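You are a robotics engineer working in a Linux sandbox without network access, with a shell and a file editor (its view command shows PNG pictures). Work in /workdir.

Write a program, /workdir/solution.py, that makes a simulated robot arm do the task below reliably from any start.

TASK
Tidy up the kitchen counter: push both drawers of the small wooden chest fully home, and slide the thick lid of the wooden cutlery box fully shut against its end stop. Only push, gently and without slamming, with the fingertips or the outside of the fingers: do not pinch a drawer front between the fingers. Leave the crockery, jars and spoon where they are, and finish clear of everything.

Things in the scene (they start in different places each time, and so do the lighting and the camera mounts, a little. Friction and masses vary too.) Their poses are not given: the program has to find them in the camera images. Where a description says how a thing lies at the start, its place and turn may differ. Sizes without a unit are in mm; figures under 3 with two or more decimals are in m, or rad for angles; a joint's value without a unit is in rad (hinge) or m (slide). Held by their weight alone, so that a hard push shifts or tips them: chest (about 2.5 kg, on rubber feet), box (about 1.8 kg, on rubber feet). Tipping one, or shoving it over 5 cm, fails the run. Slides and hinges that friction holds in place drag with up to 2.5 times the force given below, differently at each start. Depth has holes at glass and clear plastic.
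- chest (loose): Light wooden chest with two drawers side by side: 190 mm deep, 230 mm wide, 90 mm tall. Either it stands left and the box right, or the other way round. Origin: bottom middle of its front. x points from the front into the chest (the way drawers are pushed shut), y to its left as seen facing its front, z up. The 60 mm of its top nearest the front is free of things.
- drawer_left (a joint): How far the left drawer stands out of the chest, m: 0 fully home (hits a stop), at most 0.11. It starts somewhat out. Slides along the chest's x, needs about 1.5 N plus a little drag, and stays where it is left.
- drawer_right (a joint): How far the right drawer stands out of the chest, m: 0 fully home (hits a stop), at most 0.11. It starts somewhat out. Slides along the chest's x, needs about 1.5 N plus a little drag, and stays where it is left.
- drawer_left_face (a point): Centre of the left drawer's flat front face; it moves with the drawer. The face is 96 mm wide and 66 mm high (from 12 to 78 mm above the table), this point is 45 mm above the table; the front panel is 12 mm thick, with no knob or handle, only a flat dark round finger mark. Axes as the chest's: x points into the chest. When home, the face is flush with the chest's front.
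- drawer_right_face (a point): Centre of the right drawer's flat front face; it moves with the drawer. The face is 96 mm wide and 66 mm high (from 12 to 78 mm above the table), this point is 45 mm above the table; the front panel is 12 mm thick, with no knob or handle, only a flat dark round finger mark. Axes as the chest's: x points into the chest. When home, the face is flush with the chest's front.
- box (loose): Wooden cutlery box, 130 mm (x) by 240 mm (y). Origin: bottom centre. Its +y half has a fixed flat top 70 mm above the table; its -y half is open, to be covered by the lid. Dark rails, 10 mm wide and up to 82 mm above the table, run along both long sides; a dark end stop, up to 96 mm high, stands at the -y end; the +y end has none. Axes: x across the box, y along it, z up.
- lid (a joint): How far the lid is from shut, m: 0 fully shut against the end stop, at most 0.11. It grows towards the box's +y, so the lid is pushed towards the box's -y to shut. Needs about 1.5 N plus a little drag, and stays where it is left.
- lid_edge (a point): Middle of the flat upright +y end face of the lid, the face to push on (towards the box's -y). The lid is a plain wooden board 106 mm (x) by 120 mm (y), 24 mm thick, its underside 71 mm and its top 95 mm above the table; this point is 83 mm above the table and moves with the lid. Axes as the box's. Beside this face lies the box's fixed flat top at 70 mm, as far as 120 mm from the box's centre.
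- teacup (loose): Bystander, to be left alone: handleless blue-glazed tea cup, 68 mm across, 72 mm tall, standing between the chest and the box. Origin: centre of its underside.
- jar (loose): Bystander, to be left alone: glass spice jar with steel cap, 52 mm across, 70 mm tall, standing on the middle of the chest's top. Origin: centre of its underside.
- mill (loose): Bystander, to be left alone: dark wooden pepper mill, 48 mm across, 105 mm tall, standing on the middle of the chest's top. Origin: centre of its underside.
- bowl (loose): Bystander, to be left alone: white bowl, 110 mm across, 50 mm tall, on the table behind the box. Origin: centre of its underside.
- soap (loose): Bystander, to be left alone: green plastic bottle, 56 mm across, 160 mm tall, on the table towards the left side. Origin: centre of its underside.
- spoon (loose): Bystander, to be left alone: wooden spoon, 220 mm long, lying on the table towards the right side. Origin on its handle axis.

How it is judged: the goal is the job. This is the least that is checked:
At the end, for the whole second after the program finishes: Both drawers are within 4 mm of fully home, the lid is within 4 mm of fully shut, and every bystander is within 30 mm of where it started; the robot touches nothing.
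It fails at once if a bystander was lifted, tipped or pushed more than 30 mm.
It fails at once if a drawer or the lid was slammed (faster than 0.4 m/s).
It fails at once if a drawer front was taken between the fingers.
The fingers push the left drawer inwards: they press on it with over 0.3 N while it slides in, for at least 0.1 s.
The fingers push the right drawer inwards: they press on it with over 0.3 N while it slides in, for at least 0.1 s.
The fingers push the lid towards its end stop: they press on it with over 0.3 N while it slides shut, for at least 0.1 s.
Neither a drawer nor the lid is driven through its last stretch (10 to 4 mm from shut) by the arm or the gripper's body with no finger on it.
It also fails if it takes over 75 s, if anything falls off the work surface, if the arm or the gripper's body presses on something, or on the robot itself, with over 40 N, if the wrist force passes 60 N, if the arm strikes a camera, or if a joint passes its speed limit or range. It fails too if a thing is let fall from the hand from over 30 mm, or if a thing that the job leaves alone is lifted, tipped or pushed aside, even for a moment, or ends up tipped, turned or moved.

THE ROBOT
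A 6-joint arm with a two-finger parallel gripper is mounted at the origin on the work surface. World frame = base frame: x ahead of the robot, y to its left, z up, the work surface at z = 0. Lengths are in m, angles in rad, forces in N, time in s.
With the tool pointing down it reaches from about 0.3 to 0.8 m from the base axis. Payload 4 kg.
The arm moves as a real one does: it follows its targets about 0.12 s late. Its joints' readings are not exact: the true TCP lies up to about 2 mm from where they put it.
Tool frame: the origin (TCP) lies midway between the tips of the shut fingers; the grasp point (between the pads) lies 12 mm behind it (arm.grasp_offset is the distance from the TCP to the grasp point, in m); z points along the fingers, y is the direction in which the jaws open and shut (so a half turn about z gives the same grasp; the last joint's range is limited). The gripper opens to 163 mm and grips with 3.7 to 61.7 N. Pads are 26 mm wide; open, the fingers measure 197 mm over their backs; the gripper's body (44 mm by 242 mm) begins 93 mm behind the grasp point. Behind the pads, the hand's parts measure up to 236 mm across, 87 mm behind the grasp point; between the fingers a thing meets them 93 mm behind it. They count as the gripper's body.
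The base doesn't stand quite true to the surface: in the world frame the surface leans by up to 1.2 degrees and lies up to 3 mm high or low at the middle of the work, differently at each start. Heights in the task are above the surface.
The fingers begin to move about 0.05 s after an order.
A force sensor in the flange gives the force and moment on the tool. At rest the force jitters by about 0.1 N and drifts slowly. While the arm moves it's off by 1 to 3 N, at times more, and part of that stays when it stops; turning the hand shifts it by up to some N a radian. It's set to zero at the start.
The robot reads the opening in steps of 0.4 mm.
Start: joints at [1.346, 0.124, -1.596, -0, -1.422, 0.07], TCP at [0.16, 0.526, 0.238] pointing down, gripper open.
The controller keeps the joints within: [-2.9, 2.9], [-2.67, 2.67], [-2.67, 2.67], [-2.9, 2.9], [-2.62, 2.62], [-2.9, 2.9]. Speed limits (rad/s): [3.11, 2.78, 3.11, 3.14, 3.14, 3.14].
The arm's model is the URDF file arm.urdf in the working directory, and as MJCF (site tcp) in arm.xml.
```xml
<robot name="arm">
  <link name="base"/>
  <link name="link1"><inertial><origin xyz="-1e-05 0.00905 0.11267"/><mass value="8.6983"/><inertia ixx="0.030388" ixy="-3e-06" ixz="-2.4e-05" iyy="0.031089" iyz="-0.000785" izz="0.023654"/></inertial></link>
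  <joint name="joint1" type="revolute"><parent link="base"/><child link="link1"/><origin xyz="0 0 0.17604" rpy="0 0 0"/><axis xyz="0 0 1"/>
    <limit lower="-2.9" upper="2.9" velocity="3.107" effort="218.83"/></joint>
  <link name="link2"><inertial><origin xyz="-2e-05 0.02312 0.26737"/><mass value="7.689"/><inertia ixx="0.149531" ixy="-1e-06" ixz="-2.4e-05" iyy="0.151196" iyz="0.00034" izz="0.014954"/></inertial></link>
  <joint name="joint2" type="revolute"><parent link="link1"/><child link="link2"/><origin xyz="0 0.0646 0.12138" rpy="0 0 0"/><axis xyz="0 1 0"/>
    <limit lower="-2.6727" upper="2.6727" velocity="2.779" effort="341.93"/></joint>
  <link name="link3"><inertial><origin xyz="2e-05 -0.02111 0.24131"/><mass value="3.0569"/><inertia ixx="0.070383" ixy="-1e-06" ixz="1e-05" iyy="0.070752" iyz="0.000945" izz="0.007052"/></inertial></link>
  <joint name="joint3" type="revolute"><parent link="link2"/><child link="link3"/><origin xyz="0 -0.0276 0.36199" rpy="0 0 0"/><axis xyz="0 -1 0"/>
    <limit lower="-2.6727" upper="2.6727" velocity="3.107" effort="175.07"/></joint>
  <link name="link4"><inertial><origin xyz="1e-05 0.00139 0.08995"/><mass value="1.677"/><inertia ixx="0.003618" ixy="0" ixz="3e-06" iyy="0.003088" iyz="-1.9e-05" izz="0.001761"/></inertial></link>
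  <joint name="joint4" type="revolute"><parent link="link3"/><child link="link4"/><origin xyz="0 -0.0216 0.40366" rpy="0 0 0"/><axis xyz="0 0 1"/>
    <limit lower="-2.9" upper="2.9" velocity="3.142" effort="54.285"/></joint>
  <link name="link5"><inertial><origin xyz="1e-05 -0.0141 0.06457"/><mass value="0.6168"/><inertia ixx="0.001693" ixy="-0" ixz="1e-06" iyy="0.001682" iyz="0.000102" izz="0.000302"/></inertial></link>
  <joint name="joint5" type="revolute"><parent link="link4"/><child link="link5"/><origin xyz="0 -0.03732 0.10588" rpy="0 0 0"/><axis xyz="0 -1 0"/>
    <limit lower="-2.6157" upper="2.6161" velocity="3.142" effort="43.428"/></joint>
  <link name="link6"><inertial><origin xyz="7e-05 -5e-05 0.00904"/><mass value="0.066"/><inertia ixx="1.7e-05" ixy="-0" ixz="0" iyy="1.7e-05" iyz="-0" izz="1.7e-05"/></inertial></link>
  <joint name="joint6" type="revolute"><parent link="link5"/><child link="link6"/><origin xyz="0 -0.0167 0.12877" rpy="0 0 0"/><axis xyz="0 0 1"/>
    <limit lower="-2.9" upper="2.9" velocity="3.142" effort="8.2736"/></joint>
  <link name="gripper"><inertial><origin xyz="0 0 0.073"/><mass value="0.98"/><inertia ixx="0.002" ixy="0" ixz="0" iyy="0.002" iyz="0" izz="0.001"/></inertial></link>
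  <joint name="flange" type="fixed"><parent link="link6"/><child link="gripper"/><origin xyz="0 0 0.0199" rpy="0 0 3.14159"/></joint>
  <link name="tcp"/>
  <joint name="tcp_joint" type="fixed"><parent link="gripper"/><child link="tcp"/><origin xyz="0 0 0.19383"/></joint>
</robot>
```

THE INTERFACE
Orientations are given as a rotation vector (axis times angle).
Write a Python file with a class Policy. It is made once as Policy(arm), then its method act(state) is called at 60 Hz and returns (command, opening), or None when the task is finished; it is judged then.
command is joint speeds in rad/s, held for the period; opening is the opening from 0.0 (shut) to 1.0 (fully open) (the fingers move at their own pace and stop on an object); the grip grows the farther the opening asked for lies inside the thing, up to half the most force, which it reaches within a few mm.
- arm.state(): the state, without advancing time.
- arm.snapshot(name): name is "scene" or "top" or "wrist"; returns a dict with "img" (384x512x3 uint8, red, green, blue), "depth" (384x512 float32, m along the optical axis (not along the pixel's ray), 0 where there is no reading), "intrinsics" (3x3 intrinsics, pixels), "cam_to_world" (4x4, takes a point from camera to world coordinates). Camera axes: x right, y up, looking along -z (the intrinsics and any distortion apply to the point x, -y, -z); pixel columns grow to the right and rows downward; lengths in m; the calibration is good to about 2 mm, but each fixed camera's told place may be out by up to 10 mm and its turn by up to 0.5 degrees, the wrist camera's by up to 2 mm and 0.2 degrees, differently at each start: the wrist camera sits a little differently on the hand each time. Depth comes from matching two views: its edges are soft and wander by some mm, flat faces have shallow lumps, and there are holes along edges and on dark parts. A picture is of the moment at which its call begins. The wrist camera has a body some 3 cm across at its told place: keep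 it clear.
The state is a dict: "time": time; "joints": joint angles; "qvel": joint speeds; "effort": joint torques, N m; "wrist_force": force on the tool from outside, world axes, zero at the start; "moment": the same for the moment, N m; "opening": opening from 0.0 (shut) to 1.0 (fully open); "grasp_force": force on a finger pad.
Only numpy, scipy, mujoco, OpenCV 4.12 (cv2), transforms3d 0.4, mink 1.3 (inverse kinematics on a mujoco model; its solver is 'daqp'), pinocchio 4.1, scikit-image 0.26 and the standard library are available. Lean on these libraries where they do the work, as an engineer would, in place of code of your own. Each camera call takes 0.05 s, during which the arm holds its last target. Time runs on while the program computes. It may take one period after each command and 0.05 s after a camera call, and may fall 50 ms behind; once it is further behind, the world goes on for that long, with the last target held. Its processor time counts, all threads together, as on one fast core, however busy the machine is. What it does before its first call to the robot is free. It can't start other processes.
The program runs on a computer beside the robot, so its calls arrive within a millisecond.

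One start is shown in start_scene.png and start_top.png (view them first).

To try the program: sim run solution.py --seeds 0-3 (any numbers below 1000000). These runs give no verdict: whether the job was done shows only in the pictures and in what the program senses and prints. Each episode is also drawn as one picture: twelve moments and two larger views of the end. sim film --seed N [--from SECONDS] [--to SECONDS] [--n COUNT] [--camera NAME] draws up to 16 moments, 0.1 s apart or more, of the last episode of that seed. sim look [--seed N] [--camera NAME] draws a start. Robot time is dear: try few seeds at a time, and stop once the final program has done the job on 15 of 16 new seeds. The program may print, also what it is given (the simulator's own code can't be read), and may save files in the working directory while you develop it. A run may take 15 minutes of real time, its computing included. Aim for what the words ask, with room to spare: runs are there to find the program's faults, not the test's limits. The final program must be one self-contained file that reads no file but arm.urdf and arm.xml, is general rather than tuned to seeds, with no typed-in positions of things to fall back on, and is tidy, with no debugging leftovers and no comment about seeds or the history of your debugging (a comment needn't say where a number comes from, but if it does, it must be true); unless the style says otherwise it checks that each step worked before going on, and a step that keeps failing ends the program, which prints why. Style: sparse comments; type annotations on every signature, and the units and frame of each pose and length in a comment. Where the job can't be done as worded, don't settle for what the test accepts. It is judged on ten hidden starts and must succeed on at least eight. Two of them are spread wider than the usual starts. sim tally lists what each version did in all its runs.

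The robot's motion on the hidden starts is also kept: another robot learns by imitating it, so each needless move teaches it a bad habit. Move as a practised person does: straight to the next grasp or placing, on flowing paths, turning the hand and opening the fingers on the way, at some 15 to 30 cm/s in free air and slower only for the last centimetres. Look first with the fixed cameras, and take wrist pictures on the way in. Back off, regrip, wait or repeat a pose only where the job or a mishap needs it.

View /workdir/start_scene.png

View /workdir/start_top.png

```bash
cd /workdir; ls -la; cat arm.xml; sim --help; sim run --help; sim look --help; sim film --help; nproc
```

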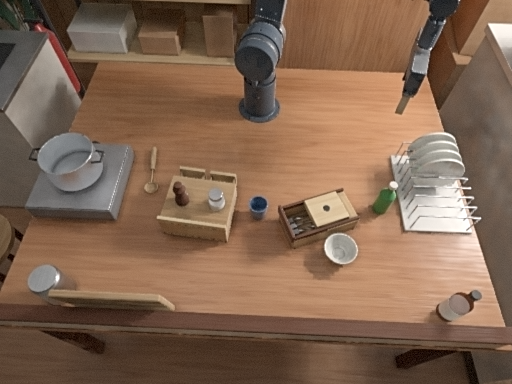

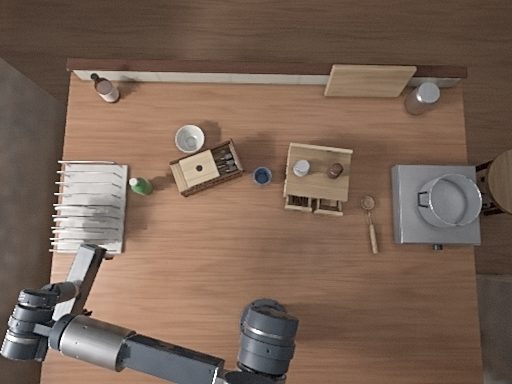

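```text
total 560
drwxr-xr-x  3 agent agent   4096 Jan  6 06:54 .
drwxr-xr-x 23 root  root    4096 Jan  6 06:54 ..
-rw-r--r--  1 agent agent   3061 Jan  1  1970 arm.urdf
-rw-r--r--  1 agent agent   2092 Jan  1  1970 arm.xml
drwxr-xr-x  2 agent agent   4096 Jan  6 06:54 pics
-rw-r--r--  1 agent agent 279842 Jan  1  1970 start_scene.png
-rw-r--r--  1 agent agent 270334 Jan  1  1970 start_top.png
<mujoco model="arm">
  <compiler angle="radian" eulerseq="XYZ"/>
  <worldbody>
    <body name="link1" pos="0 0 0.17604" euler="0 0 0">
      <joint name="joint1" axis="0 0 1" range="-2.9 2.9" armature="6.97"/>
      <inertial pos="-1e-05 0.00905 0.11267" mass="8.6983" fullinertia="0.030388 0.031089 0.023654 -3e-06 -2.4e-05 -0.000785"/>
      <body name="link2" pos="0 0.0646 0.12138" euler="0 0 0">
        <joint name="joint2" axis="0 1 0" range="-2.6727 2.6727" armature="19"/>
        <inertial pos="-2e-05 0.02312 0.26737" mass="7.689" fullinertia="0.149531 0.151196 0.014954 -1e-06 -2.4e-05 0.00034"/>
        <body name="link3" pos="0 -0.0276 0.36199" euler="0 0 0">
          <joint name="joint3" axis="0 -1 0" range="-2.6727 2.6727" armature="6.48"/>
          <inertial pos="2e-05 -0.02111 0.24131" mass="3.0569" fullinertia="0.070383 0.070752 0.007052 -1e-06 1e-05 0.000945"/>
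          <body name="link4" pos="0 -0.0216 0.40366" euler="0 0 0">
            <joint name="joint4" axis="0 0 1" range="-2.9 2.9" armature="0.36"/>
            <inertial pos="1e-05 0.00139 0.08995" mass="1.677" fullinertia="0.003618 0.003088 0.001761 0 3e-06 -1.9e-05"/>
            <body name="link5" pos="0 -0.03732 0.10588" euler="0 0 0">
              <joint name="joint5" axis="0 -1 0" range="-2.6157 2.6161" armature="0.337"/>
              <inertial pos="1e-05 -0.0141 0.06457" mass="0.6168" fullinertia="0.001693 0.001682 0.000302 -0 1e-06 0.000102"/>
              <body name="link6" pos="0 -0.0167 0.12877" euler="0 0 0">
                <joint name="joint6" axis="0 0 1" range="-2.9 2.9" armature="0.021"/>
                <inertial pos="7e-05 -5e-05 0.00904" mass="0.066" fullinertia="1.7e-05 1.7e-05 1.7e-05 -0 0 -0"/>
                <body name="gripper" pos="0 0 0.0199" euler="0 0 3.14159">
                  <inertial pos="0 0 0.073" mass="0.98" diaginertia="0.002 0.002 0.001"/>
                  <site name="tcp" pos="0 0 0.19383"/>
                </body>
              </body>
            </body>
          </body>
        </body>
      </body>
    </body>
  </worldbody>
</mujoco>usage: sim [-h] {run,look,film,tally} ...

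positional arguments:
  {run,look,film,tally}

options:
  -h, --help            show this help message and exit
usage: sim run [-h] [--seeds SEEDS] [--film] program

positional arguments:
  program

options:
  -h, --help     show this help message and exit
  --seeds SEEDS
  --film
usage: sim look [-h] [--seed SEED] [--camera CAMERA]

options:
  -h, --help       show this help message and exit
  --seed SEED
  --camera CAMERA
usage: sim film [-h] [--seed SEED] [--from START] [--to STOP] [--n N]
                [--camera CAMERA]

options:
  -h, --help       show this help message and exit
  --seed SEED
  --from START
  --to STOP
  --n N
  --camera CAMERA
4
```

```bash
cd /workdir; mkdir -p data; cat > grab.py <<'E'
import numpy as np, pickle, time, os, glob
class Policy:
    def __init__(s, arm):
        s.arm=arm
        print([a for a in dir(arm) if not a.startswith('_')], arm.grasp_offset)
    def act(s, st):
        d={n:s.arm.snapshot(n) for n in ('scene','top','wrist')}
        d['state']=st
        k=int(time.time()*1000)
        pickle.dump(d,open(f'data/g{k}.pkl','wb'))
        print(k, st)
        return None
E
time sim run grab.py --seeds 0-7; ls data pics
```

```text
seed 0: ran (1.45 s)
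  peaks (forces smoothed over 0.04 s; joint_speed as a share of its limit): {'wrist_N': 0.07, 'joint_speed': 0.0}
  printed:
    ['Unreachable', 'grasp_offset', 'snapshot', 'state'] 0.0115
    1799218474744 {'time': 0.0, 'joints': array([ 1.34629878e+00,  1.24353884e-01, -1.59600950e+00,  4.88028340e-05,
           -1.42179718e+00,  7.02955086e-02]), 'qvel': array([ 5.81923445e-04, -3.23466511e-04, -1.35932504e-03, -8.83958743e-04,
           -4.27586443e-04, -1.63901354e-05]), 'effort': array([ 3.45956752e-02, -2.90674680e+01,  3.01862702e+01, -9.09903196e-01,
           -4.41460721e-02,  2.51506494e-02]), 'wrist_force': array([0., 0., 0.]), 'moment': array([-3.17251912e-05, -4.46383576e-04,  2.70022067e-04]), 'grasp_force': 0.0, 'opening': 1.0000489835904973}
seed 1: ran (1.45 s)
  peaks (forces smoothed over 0.04 s; joint_speed as a share of its limit): {'wrist_N': 0.03, 'joint_speed': 0.0}
  printed:
    ['Unreachable', 'grasp_offset', 'snapshot', 'state'] 0.0115
    1799218474435 {'time': 0.0, 'joints': array([ 1.34630878e+00,  1.24341426e-01, -1.59704736e+00,  4.89328878e-05,
           -1.42180002e+00,  7.03008847e-02]), 'qvel': array([-2.77787308e-04,  2.46461191e-04, -1.28689103e-03, -9.20852922e-05,
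            1.66823447e-03,  1.32813469e-03]), 'effort': array([ -0.44634382, -37.09146818,  23.56187068,  -0.9352166 ,
             0.06391676,   0.05845778]), 'wrist_force': array([0., 0., 0.]), 'moment': array([0.00517384, 0.00344903, 0.00194956]), 'grasp_force': 0.0, 'opening': 1.0000489835904973}
seed 2: ran (1.45 s)
  peaks (forces smoothed over 0.04 s; joint_speed as a share of its limit): {'wrist_N': 0.03, 'joint_speed': 0.0}
  printed:
    ['Unreachable', 'grasp_offset', 'snapshot', 'state'] 0.0115
    1799218474536 {'time': 0.0, 'joints': array([ 1.34630130e+00,  1.24357559e-01, -1.59600697e+00,  4.80774986e-05,
           -1.42179765e+00,  7.03025656e-02]), 'qvel': array([-4.15064319e-04, -5.84671647e-04,  1.28319036e-03,  6.59830732e-04,
            7.68356677e-05, -9.08207537e-04]), 'effort': array([  0.15638539, -29.33286291,  30.15697538,  -0.90275127,
            -0.04558638,  -0.04513896]), 'wrist_force': array([0., 0., 0.]), 'moment': array([-7.94243060e-05,  7.51645839e-04,  5.66811206e-04]), 'grasp_force': 0.0, 'opening': 1.0000489835904973}
seed 3: ran (1.45 s)
  peaks (forces smoothed over 0.04 s; joint_speed as a share of its limit): {'wrist_N': 0.05, 'joint_speed': 0.0}
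  printed:
    ['Unreachable', 'grasp_offset', 'snapshot', 'state'] 0.0115
    1799218474538 {'time': 0.0, 'joints': array([ 1.34629148e+00,  1.24348948e-01, -1.59601008e+00,  4.55253132e-05,
           -1.42179404e+00,  7.02999269e-02]), 'qvel': array([-0.00065425,  0.00071161,  0.00054179,  0.00039501,  0.00037282,
           -0.00093336]), 'effort': array([ 5.82128709e-01, -3.79383165e+01,  3.01674349e+01, -7.88194433e-01,
           -5.15984713e-03, -8.94400584e-03]), 'wrist_force': array([0., 0., 0.]), 'moment': array([-0.00407308,  0.00063796,  0.00310501]), 'grasp_force': 0.0, 'opening': 1.0000489835904973}
seed 4: ran (1.45 s)
  peaks (forces smoothed over 0.04 s; joint_speed as a share of its limit): {'wrist_N': 0.02, 'joint_speed': 0.0}
  printed:
    ['Unreachable', 'grasp_offset', 'snapshot', 'state'] 0.0115
    1799218477581 {'time': 0.0, 'joints': array([ 1.34630700e+00,  1.24347106e-01, -1.59600952e+00,  5.13419713e-05,
           -1.42180004e+00,  7.02997667e-02]), 'qvel': array([-3.48811266e-04,  2.83230100e-04, -1.84714714e-04, -6.34403877e-04,
           -6.35779025e-04,  5.75248207e-05]), 'effort': array([ -0.32911473, -28.64209697,  30.2750396 ,  -0.90812477,
            -0.04991371,  -0.03429257]), 'wrist_force': array([0., 0., 0.]), 'moment': array([ 0.00072253, -0.00135138,  0.00632377]), 'grasp_force': 0.0, 'opening': 1.0000489835904973}
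seed 5: ran (1.45 s)
  peaks (forces smoothed over 0.04 s; joint_speed as a share of its limit): {'wrist_N': 0.05, 'joint_speed': 0.0}
  printed:
    ['Unreachable', 'grasp_offset', 'snapshot', 'state'] 0.0115
    1799218477537 {'time': 0.0, 'joints': array([ 1.34630144e+00,  1.24350134e-01, -1.59601685e+00,  4.54430370e-05,
           -1.42179430e+00,  7.02972296e-02]), 'qvel': array([ 0.00035212,  0.00125876, -0.00055632, -0.00173283, -0.00086941,
            0.00053426]), 'effort': array([ 3.54019074e-02, -3.83057966e+01,  3.00709690e+01, -8.60025894e-01,
           -1.24494262e-01,  2.92471022e-02]), 'wrist_force': array([0., 0., 0.]), 'moment': array([-0.00608594, -0.00214049, -0.00051922]), 'grasp_force': 0.0, 'opening': 1.0000489835904973}
seed 6: ran (1.45 s)
  peaks (forces smoothed over 0.04 s; joint_speed as a share of its limit): {'wrist_N': 0.03, 'joint_speed': 0.0}
  printed:
    ['Unreachable', 'grasp_offset', 'snapshot', 'state'] 0.0115
    1799218477518 {'time': 0.0, 'joints': array([ 1.34630550e+00,  1.24341458e-01, -1.59704625e+00,  4.93395312e-05,
           -1.42180158e+00,  7.03021249e-02]), 'qvel': array([-0.00064571,  0.0010878 ,  0.00010393, -0.00105452, -0.000534  ,
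            0.00048971]), 'effort': array([-4.11972590e-01, -3.74310850e+01,  2.34953215e+01, -8.58381595e-01,
            4.59136741e-02,  2.80722065e-02]), 'wrist_force': array([0., 0., 0.]), 'moment': array([ 0.00075275, -0.00407281,  0.00280835]), 'grasp_force': 0.0, 'opening': 1.0000489835904973}
seed 7: ran (1.45 s)
  peaks (forces smoothed over 0.04 s; joint_speed as a share of its limit): {'wrist_N': 0.03, 'joint_speed': 0.0}
  printed:
    ['Unreachable', 'grasp_offset', 'snapshot', 'state'] 0.0115
    1799218477822 {'time': 0.0, 'joints': array([ 1.34629426e+00,  1.24359546e-01, -1.59601383e+00,  4.34769932e-05,
           -1.42179406e+00,  7.02978084e-02]), 'qvel': array([-7.93654395e-04,  1.12796802e-04,  4.13042238e-04,  6.20253610e-05,
            1.58082293e-03, -1.17345592e-03]), 'effort': array([  0.31934578, -29.44612203,  30.08141459,  -0.74579482,
            -0.10280493,  -0.08716444]), 'wrist_force': array([0., 0., 0.]), 'moment': array([ 0.0047995, -0.0016729, -0.0044314]), 'grasp_force': 0.0, 'opening': 1.0000489835904973}
8 run
data:
g1799218474435.pkl
g1799218474536.pkl
g1799218474538.pkl
g1799218474744.pkl
g1799218477518.pkl
g1799218477537.pkl
g1799218477581.pkl
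g1799218477822.pkl

pics:

real	0m6.565s
user	0m0.029s
sys	0m0.004s
```

```bash
cd /workdir; cd data; mv g1799218474744.pkl s0.pkl; mv g1799218474435.pkl s1.pkl; mv g1799218474536.pkl s2.pkl; mv g1799218474538.pkl s3.pkl; mv g1799218477581.pkl s4.pkl; mv g1799218477537.pkl s5.pkl; mv g1799218477518.pkl s6.pkl; mv g1799218477822.pkl s7.pkl; cd ..
cat > v.py <<'E'
import pickle, numpy as np, cv2
np.set_printoptions(precision=4,suppress=True)
D=[pickle.load(open(f'data/s{i}.pkl','rb')) for i in range(8)]
for n in ('scene','top','wrist'):
    for i in (0,1): print(n,D[i][n].keys(),D[i][n]['intrinsics'],D[i][n]['cam_to_world'],sep='\n')
t=[cv2.resize(d['top']['img'][90:290,100:420],None,fx=2,fy=2,interpolation=cv2.INTER_CUBIC) for d in D]
cv2.imwrite('o1.png',np.vstack([np.hstack(t[i:i+2]) for i in range(0,8,2)])[...,::-1])
def cd(z,a,b): 
    c=cv2.applyColorMap(np.uint8(np.clip((z-a)/(b-a),0,1)*255),cv2.COLORMAP_TURBO); c[z==0]=0; return c
d=D[0]
cv2.imwrite('o2.png',np.vstack([np.hstack([d[n]['img'][...,::-1],cd(d[n]['depth'],*np.percentile(d[n]['depth'][d[n]['depth']>0],[2,70]))]) for n in ('scene','top','wrist')]))
E
python v.py
```

View /workdir/o1.png

View /workdir/o2.png

```text
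scene
dict_keys(['img', 'depth', 'intrinsics', 'cam_to_world'])
[[357.8842   0.     256.4068]
 [  0.     357.8842 194.2614]
 [  0.       0.       1.    ]]
[[ 0.0223 -0.8565  0.5156  1.1712]
 [ 0.9996  0.0094 -0.0276 -0.0046]
 [ 0.0188  0.516   0.8564  1.1875]
 [ 0.      0.      0.      1.    ]]
scene
dict_keys(['img', 'depth', 'intrinsics', 'cam_to_world'])
[[357.8842   0.     256.4068]
 [  0.     357.8842 194.2614]
 [  0.       0.       1.    ]]
[[ 0.0645 -0.8407  0.5377  1.1941]
 [ 0.9979  0.0512 -0.0397 -0.0104]
 [ 0.0058  0.5391  0.8422  1.1319]
 [ 0.      0.      0.      1.    ]]
top
dict_keys(['img', 'depth', 'intrinsics', 'cam_to_world'])
[[388.0503   0.     263.0093]
 [  0.     388.0503 185.7987]
 [  0.       0.       1.    ]]
[[-0.0101  0.9826 -0.1856  0.2562]
 [-0.9999 -0.0119 -0.0084  0.0006]
 [-0.0105  0.1855  0.9826  1.5019]
 [ 0.      0.      0.      1.    ]]
top
dict_keys(['img', 'depth', 'intrinsics', 'cam_to_world'])
[[388.0503   0.     263.0093]
 [  0.     388.0503 185.7987]
 [  0.       0.       1.    ]]
[[-0.0198  0.9841 -0.1763  0.2584]
 [-0.9998 -0.0207 -0.0031  0.0311]
 [-0.0067  0.1762  0.9843  1.5215]
 [ 0.      0.      0.      1.    ]]
wrist
dict_keys(['img', 'depth', 'intrinsics', 'cam_to_world'])
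[[316.949    0.     258.114 ]
 [  0.     316.949  188.2585]
 [  0.       0.       1.    ]]
[[ 0.9568  0.2814  0.0728  0.1787]
 [-0.2906  0.9264  0.2394  0.5961]
 [-0.0001 -0.2502  0.9682  0.4118]
 [ 0.      0.      0.      1.    ]]
wrist
dict_keys(['img', 'depth', 'intrinsics', 'cam_to_world'])
[[316.949    0.     258.114 ]
 [  0.     316.949  188.2585]
 [  0.       0.       1.    ]]
[[ 0.9568  0.2813  0.073   0.1787]
 [-0.2906  0.9261  0.2404  0.5959]
 [-0.     -0.2512  0.9679  0.4112]
 [ 0.      0.      0.      1.    ]]
```

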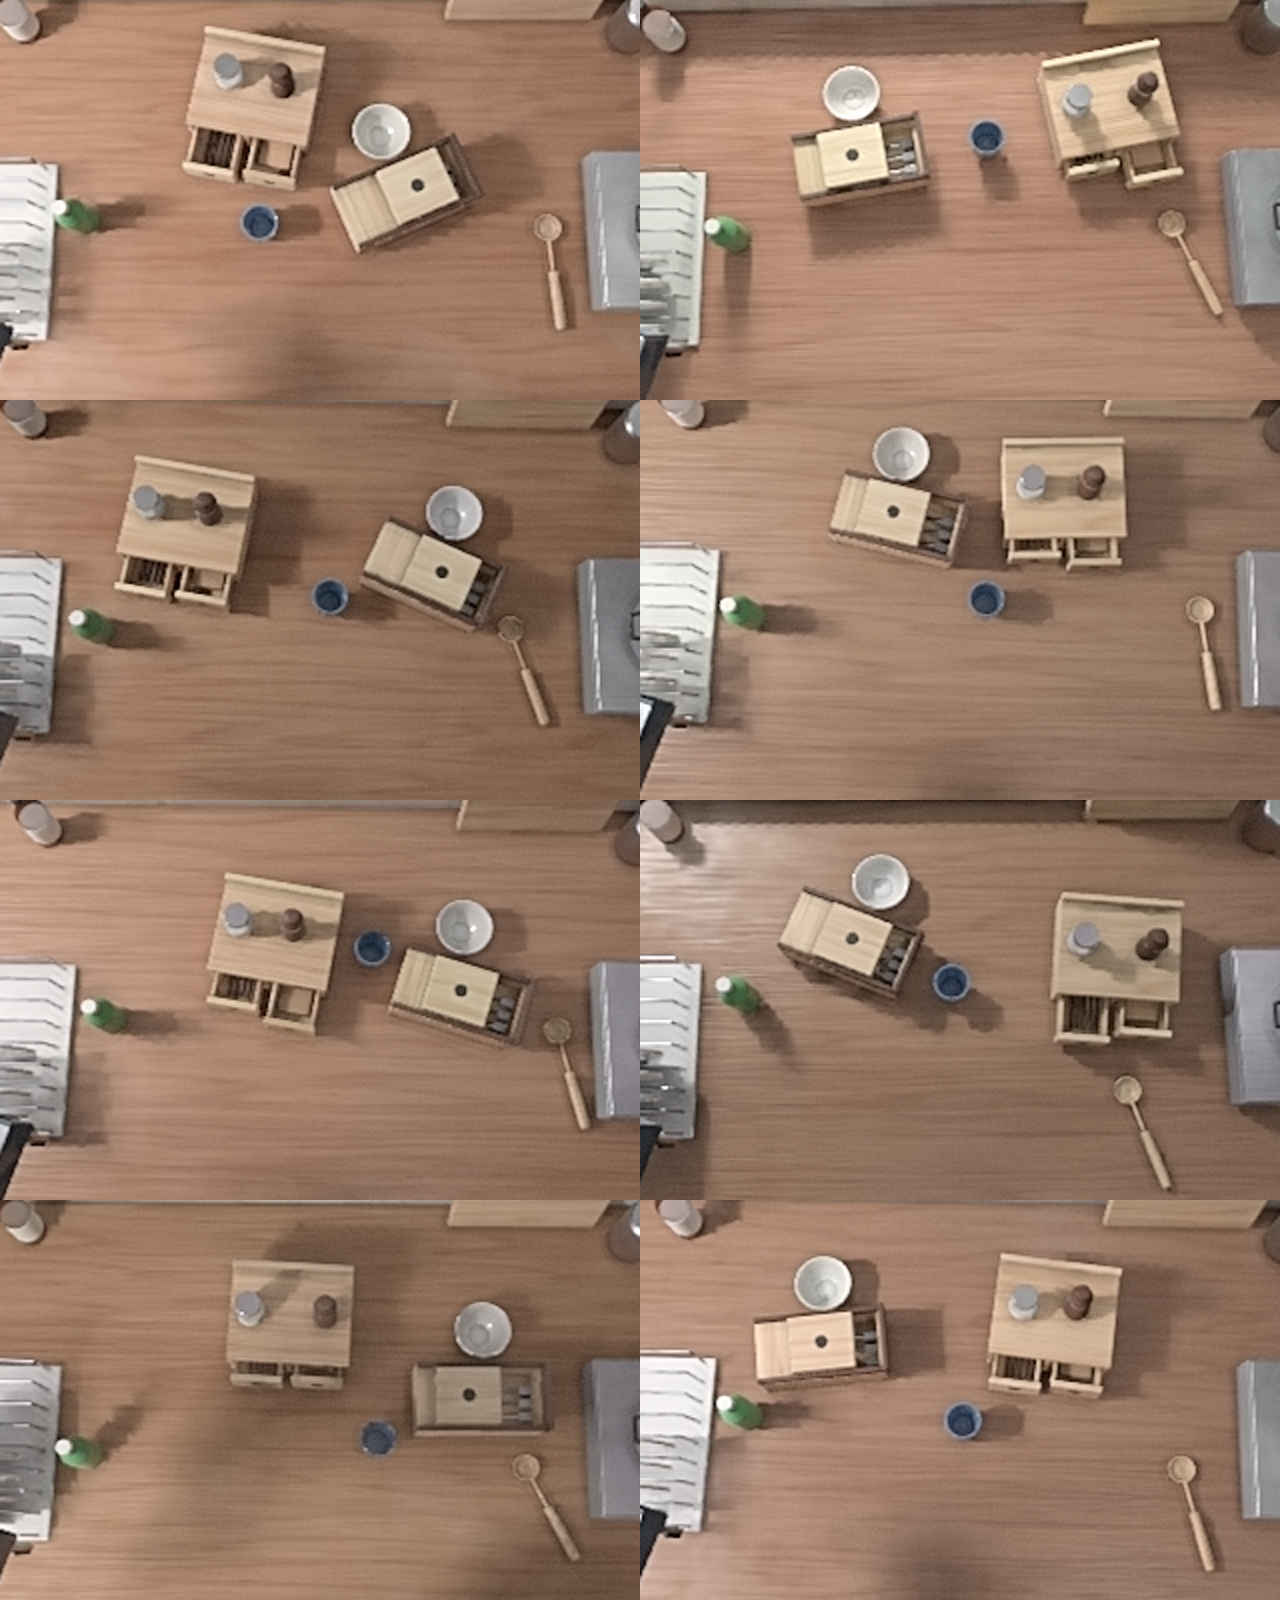

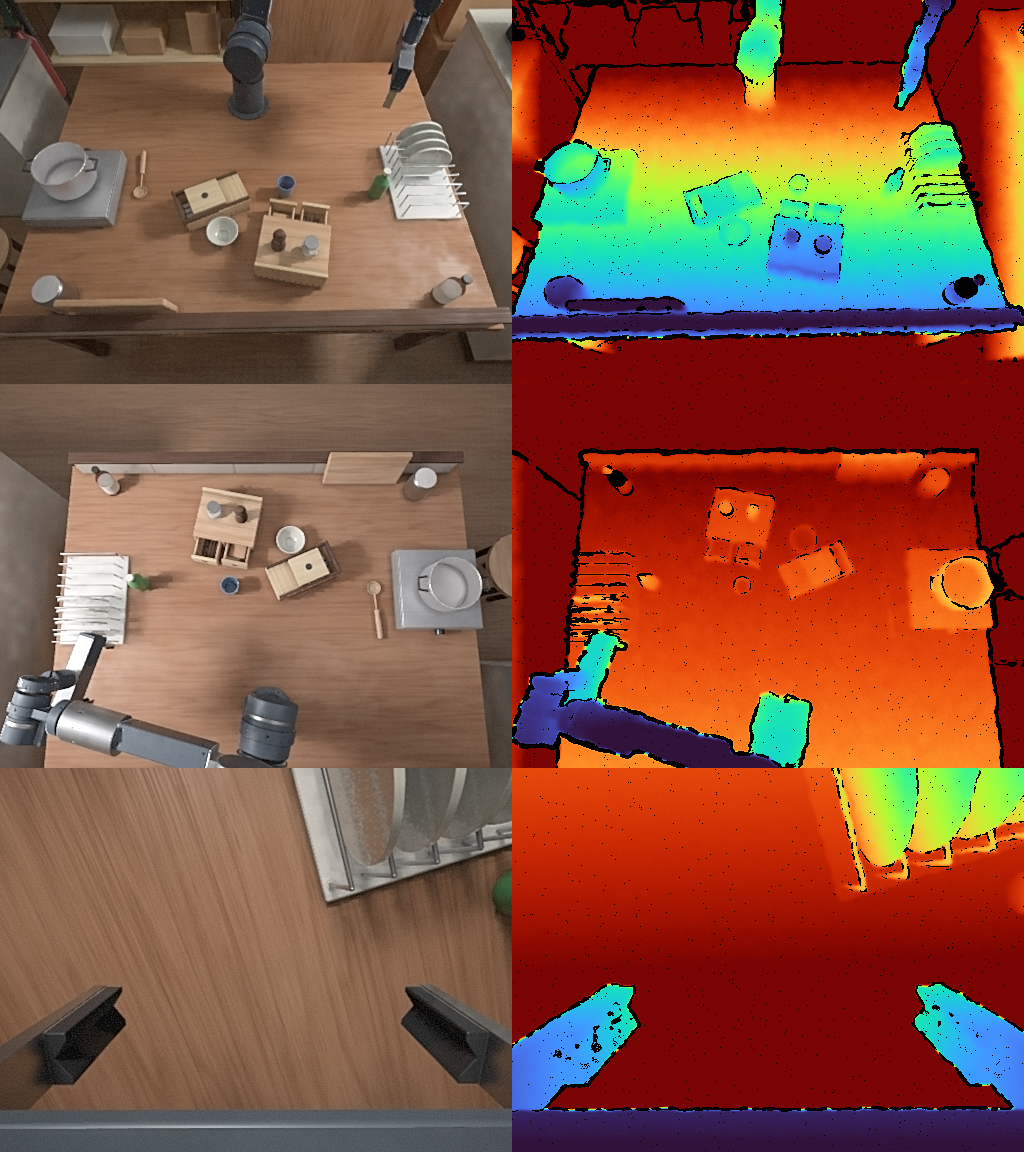

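```bash
cd /workdir; cat > v.py <<'E'
import pickle, numpy as np, cv2, mujoco
np.set_printoptions(precision=4,suppress=True)
D=[pickle.load(open(f'data/s{i}.pkl','rb')) for i in range(8)]
def cloud(s):
    K=s['intrinsics'];z=s['depth'];v,u=np.nonzero(z>0);d=z[v,u]
    p=np.c_[(u-K[0,2])/K[0,0]*d,-(v-K[1,2])/K[1,1]*d,-d];T=s['cam_to_world']
    return p@T[:3,:3].T+T[:3,3], s['img'][v,u]
def plane(p):
    m=(p[:,0]>.15)&(p[:,0]<.85)&(abs(p[:,1])<.5)&(abs(p[:,2])<.04);q=p[m]
    A=np.c_[q[:,:2]-[.55,0],np.ones(len(q))];k=np.ones(len(q),bool)
    for t in(.015,.008,.005,.004):
        c=np.linalg.lstsq(A[k],q[k,2],rcond=None)[0];r=q[:,2]-A@c;k=abs(r)<t
    return c,r[k].std()
rows=[]
for i,d in enumerate(D):
  ims=[]
  for n in('top','scene'):
    p,c=cloud(d[n]);pl,s=plane(p);print(i,n,pl,s)
    h=p[:,2]-(p[:,0]-.55)*pl[0]-p[:,1]*pl[1]-pl[2]
    im=np.zeros((400,700,3),np.uint8);o=np.argsort(h)
    col=cv2.applyColorMap(np.uint8(np.clip(h/.13,0,1)*255)[:,None],cv2.COLORMAP_TURBO)[:,0]
    for j in o:
        r=int((.9-p[j,0])/.0014);cc=int((.49-p[j,1])/.0014)
        if 0<=r<400 and 0<=cc<700: im[r:r+3,cc:cc+3]=col[j]
    ims.append(im)
  rows.append(np.hstack(ims))
cv2.imwrite('o1.png',np.vstack(rows[:4]))
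m=mujoco.MjModel.from_xml_path('arm.xml');dd=mujoco.MjData(m)
for d in D[:3]:
  dd.qpos[:]=d['state']['joints'];mujoco.mj_forward(m,dd)
  T=np.eye(4);T[:3,:3]=dd.site_xmat[0].reshape(3,3);T[:3,3]=dd.site_xpos[0]
  print(T,np.linalg.inv(T)@d['wrist']['cam_to_world'],sep='\n')
p,c=cloud(d['wrist']);p=(p-T[:3,3])@T[:3,:3];p=p[p[:,2]<.02]
for z in np.arange(-.12,.01,.006):
  q=p[(p[:,2]>z)&(p[:,2]<z+.006)&(p[:,1]>0)]
  if len(q)>5:print(round(z,3),len(q),np.percentile(q[:,0],[2,98]),np.percentile(q[:,1],[2,98]))
E
python v.py; sim look --seed 0 --camera wrist; sim look --seed 0 --camera foo
```

View /workdir/o1.png

```text
0 top [-0.0013  0.0125  0.0024] 0.0021738521842714267
0 scene [-0.0076  0.0171  0.0114] 0.0021053206037866183
1 top [-0.0189  0.0059 -0.0075] 0.0021950843933615507
1 scene [-0.0162  0.0036 -0.0095] 0.002073497944069047
2 top [0.0073 0.0142 0.0061] 0.002191028222764245
2 scene [ 0.0036  0.0219 -0.0052] 0.0020769930745776328
3 top [0.0198 0.0008 0.0083] 0.002193604990081937
3 scene [0.022  0.0032 0.0007] 0.0020873172140850734
4 top [-0.0149 -0.0028  0.0005] 0.0021829519566771718
4 scene [-0.0168 -0.0027  0.0115] 0.002088068452067771
5 top [-0.0001  0.0162 -0.007 ] 0.002183186906517892
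5 scene [-0.0046  0.0131  0.0013] 0.0020933544009626736
6 top [-0.0125 -0.0043 -0.0001] 0.0021925649338223907
6 scene [-0.0109  0.0033  0.0024] 0.0020742194795154894
7 top [0.0168 0.0153 0.0025] 0.0021843095091066333
7 scene [0.0044 0.0179 0.0048] 0.0020958236228661026
[[ 0.2905  0.9569 -0.0002  0.1598]
 [ 0.9569 -0.2905 -0.0005  0.5262]
 [-0.0006 -0.     -1.      0.2382]
 [ 0.      0.      0.      1.    ]]
[[-0.0001  0.9683  0.2497  0.0723]
 [ 1.      0.0001  0.0001 -0.0022]
 [ 0.0001  0.2497 -0.9683 -0.1737]
 [ 0.      0.      0.      1.    ]]
[[ 0.2905  0.9569 -0.0004  0.1597]
 [ 0.9569 -0.2905 -0.0015  0.5258]
 [-0.0016  0.0001 -1.      0.2377]
 [ 0.      0.      0.      1.    ]]
[[-0.0001  0.9683  0.2497  0.0723]
 [ 1.      0.0001  0.0001 -0.0022]
 [ 0.0001  0.2497 -0.9683 -0.1737]
 [ 0.      0.      0.      1.    ]]
[[ 0.2906  0.9569 -0.0002  0.1598]
 [ 0.9569 -0.2906 -0.0005  0.5262]
 [-0.0006 -0.     -1.      0.2382]
 [ 0.      0.      0.      1.    ]]
[[-0.0001  0.9683  0.2497  0.0723]
 [ 1.      0.0001  0.0001 -0.0022]
 [ 0.0001  0.2497 -0.9683 -0.1737]
 [ 0.      0.      0.      1.    ]]
-0.12 5205 [0.019  0.0211] [0.0011 0.051 ]
-0.114 1549 [0.0169 0.0207] [0.001  0.0547]
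-0.108 104 [0.0119 0.0166] [0.0027 0.0618]
-0.102 51 [0.0068 0.0116] [0.0011 0.067 ]
-0.096 37 [0.0019 0.0064] [0.0053 0.0714]
-0.09 26 [-0.0029  0.0015] [0.0048 0.0797]
-0.084 16 [-0.0073 -0.0034] [0.0111 0.0863]
-0.078 147 [-0.0113 -0.001 ] [0.0014 0.0914]
-0.072 736 [-0.0127  0.0108] [0.0893 0.0918]
-0.066 767 [-0.014   0.0112] [0.0897 0.0954]
-0.06 1467 [-0.0141  0.0112] [0.0816 0.0962]
-0.054 782 [-0.016   0.0112] [0.0813 0.0977]
-0.048 605 [-0.0159  0.0113] [0.0814 0.1012]
-0.042 546 [-0.019   0.0113] [0.0812 0.1036]
-0.036 489 [-0.0176  0.011 ] [0.0813 0.1017]
-0.03 452 [-0.0231  0.011 ] [0.0816 0.1014]
-0.024 411 [-0.0175  0.0107] [0.0813 0.1049]
-0.018 326 [-0.0159  0.0108] [0.0814 0.1053]
-0.012 291 [-0.0174  0.0109] [0.0817 0.0986]
-0.006 128 [-0.0316  0.0105] [0.0821 0.1124]
0.0 55 [-0.0723  0.0091] [0.01   0.1245]
0.006 24 [-0.0691  0.0063] [0.0427 0.1311]
picture: /workdir/pics/look_1.png
refused: cameras: scene, top, wrist
```

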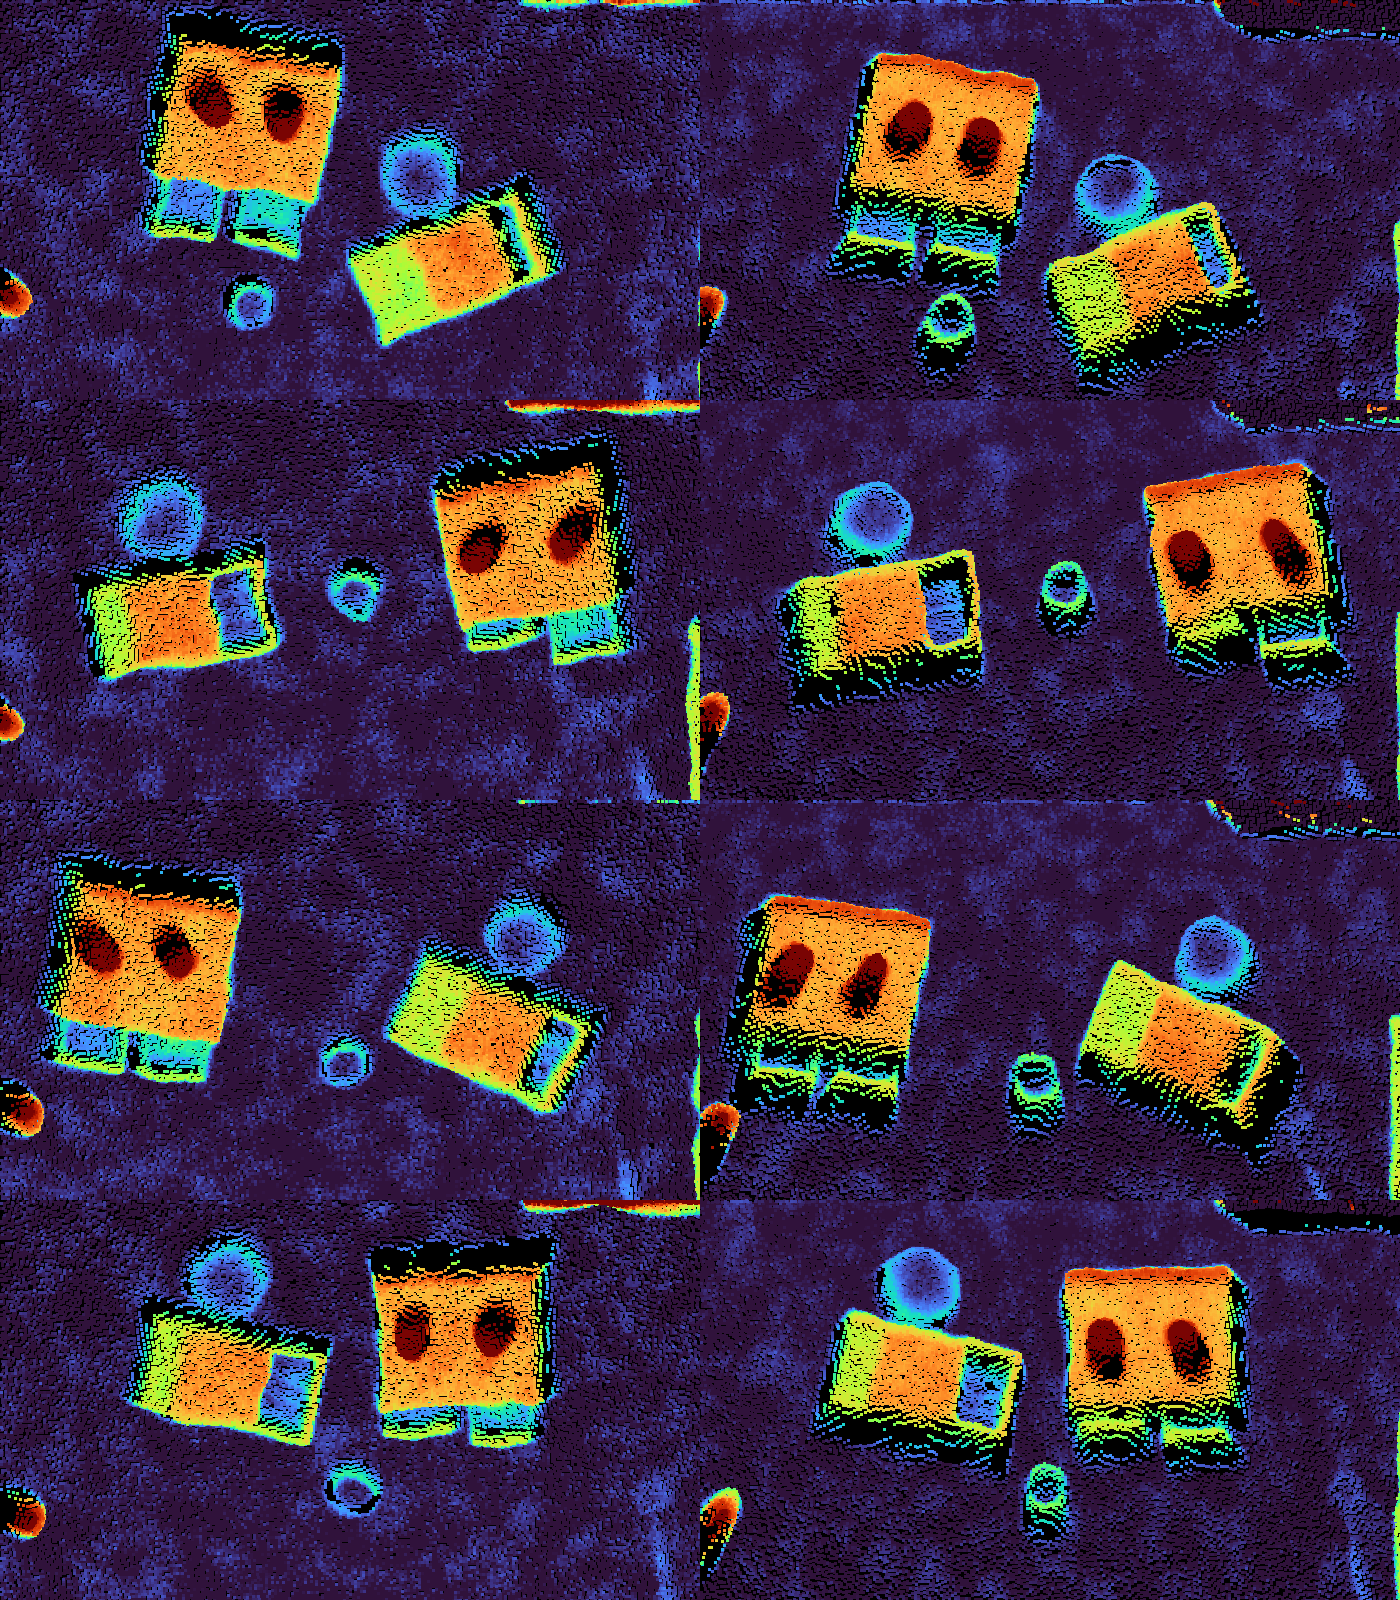

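```bash
cd /workdir; for s in $(seq 8 47); do f=$(sim look --seed $s --camera top | sed 's/picture: //'); mv $f data/look$s.png; done; python -c "
import cv2,numpy as np
t=[cv2.imread(f'data/look{s}.png') for s in range(8,48)];print(t[0].shape)
k=t[0].shape[1]/512
u=[]
for s,i in zip(range(8,48),t):
  i=cv2.resize(i[int(80*k):int(260*k),int(110*k):int(410*k)],(375,225),interpolation=cv2.INTER_CUBIC);cv2.putText(i,str(s),(5,215),0,.7,(255,255,255),2);u.append(i)
cv2.imwrite('o1.png',np.vstack([np.hstack(u[i:i+4]) for i in range(0,20,4)]))
cv2.imwrite('o2.png',np.vstack([np.hstack(u[i:i+4]) for i in range(20,40,4)]))
"
```

View /workdir/o1.png

View /workdir/o2.png

```text
(384, 512, 3)
```

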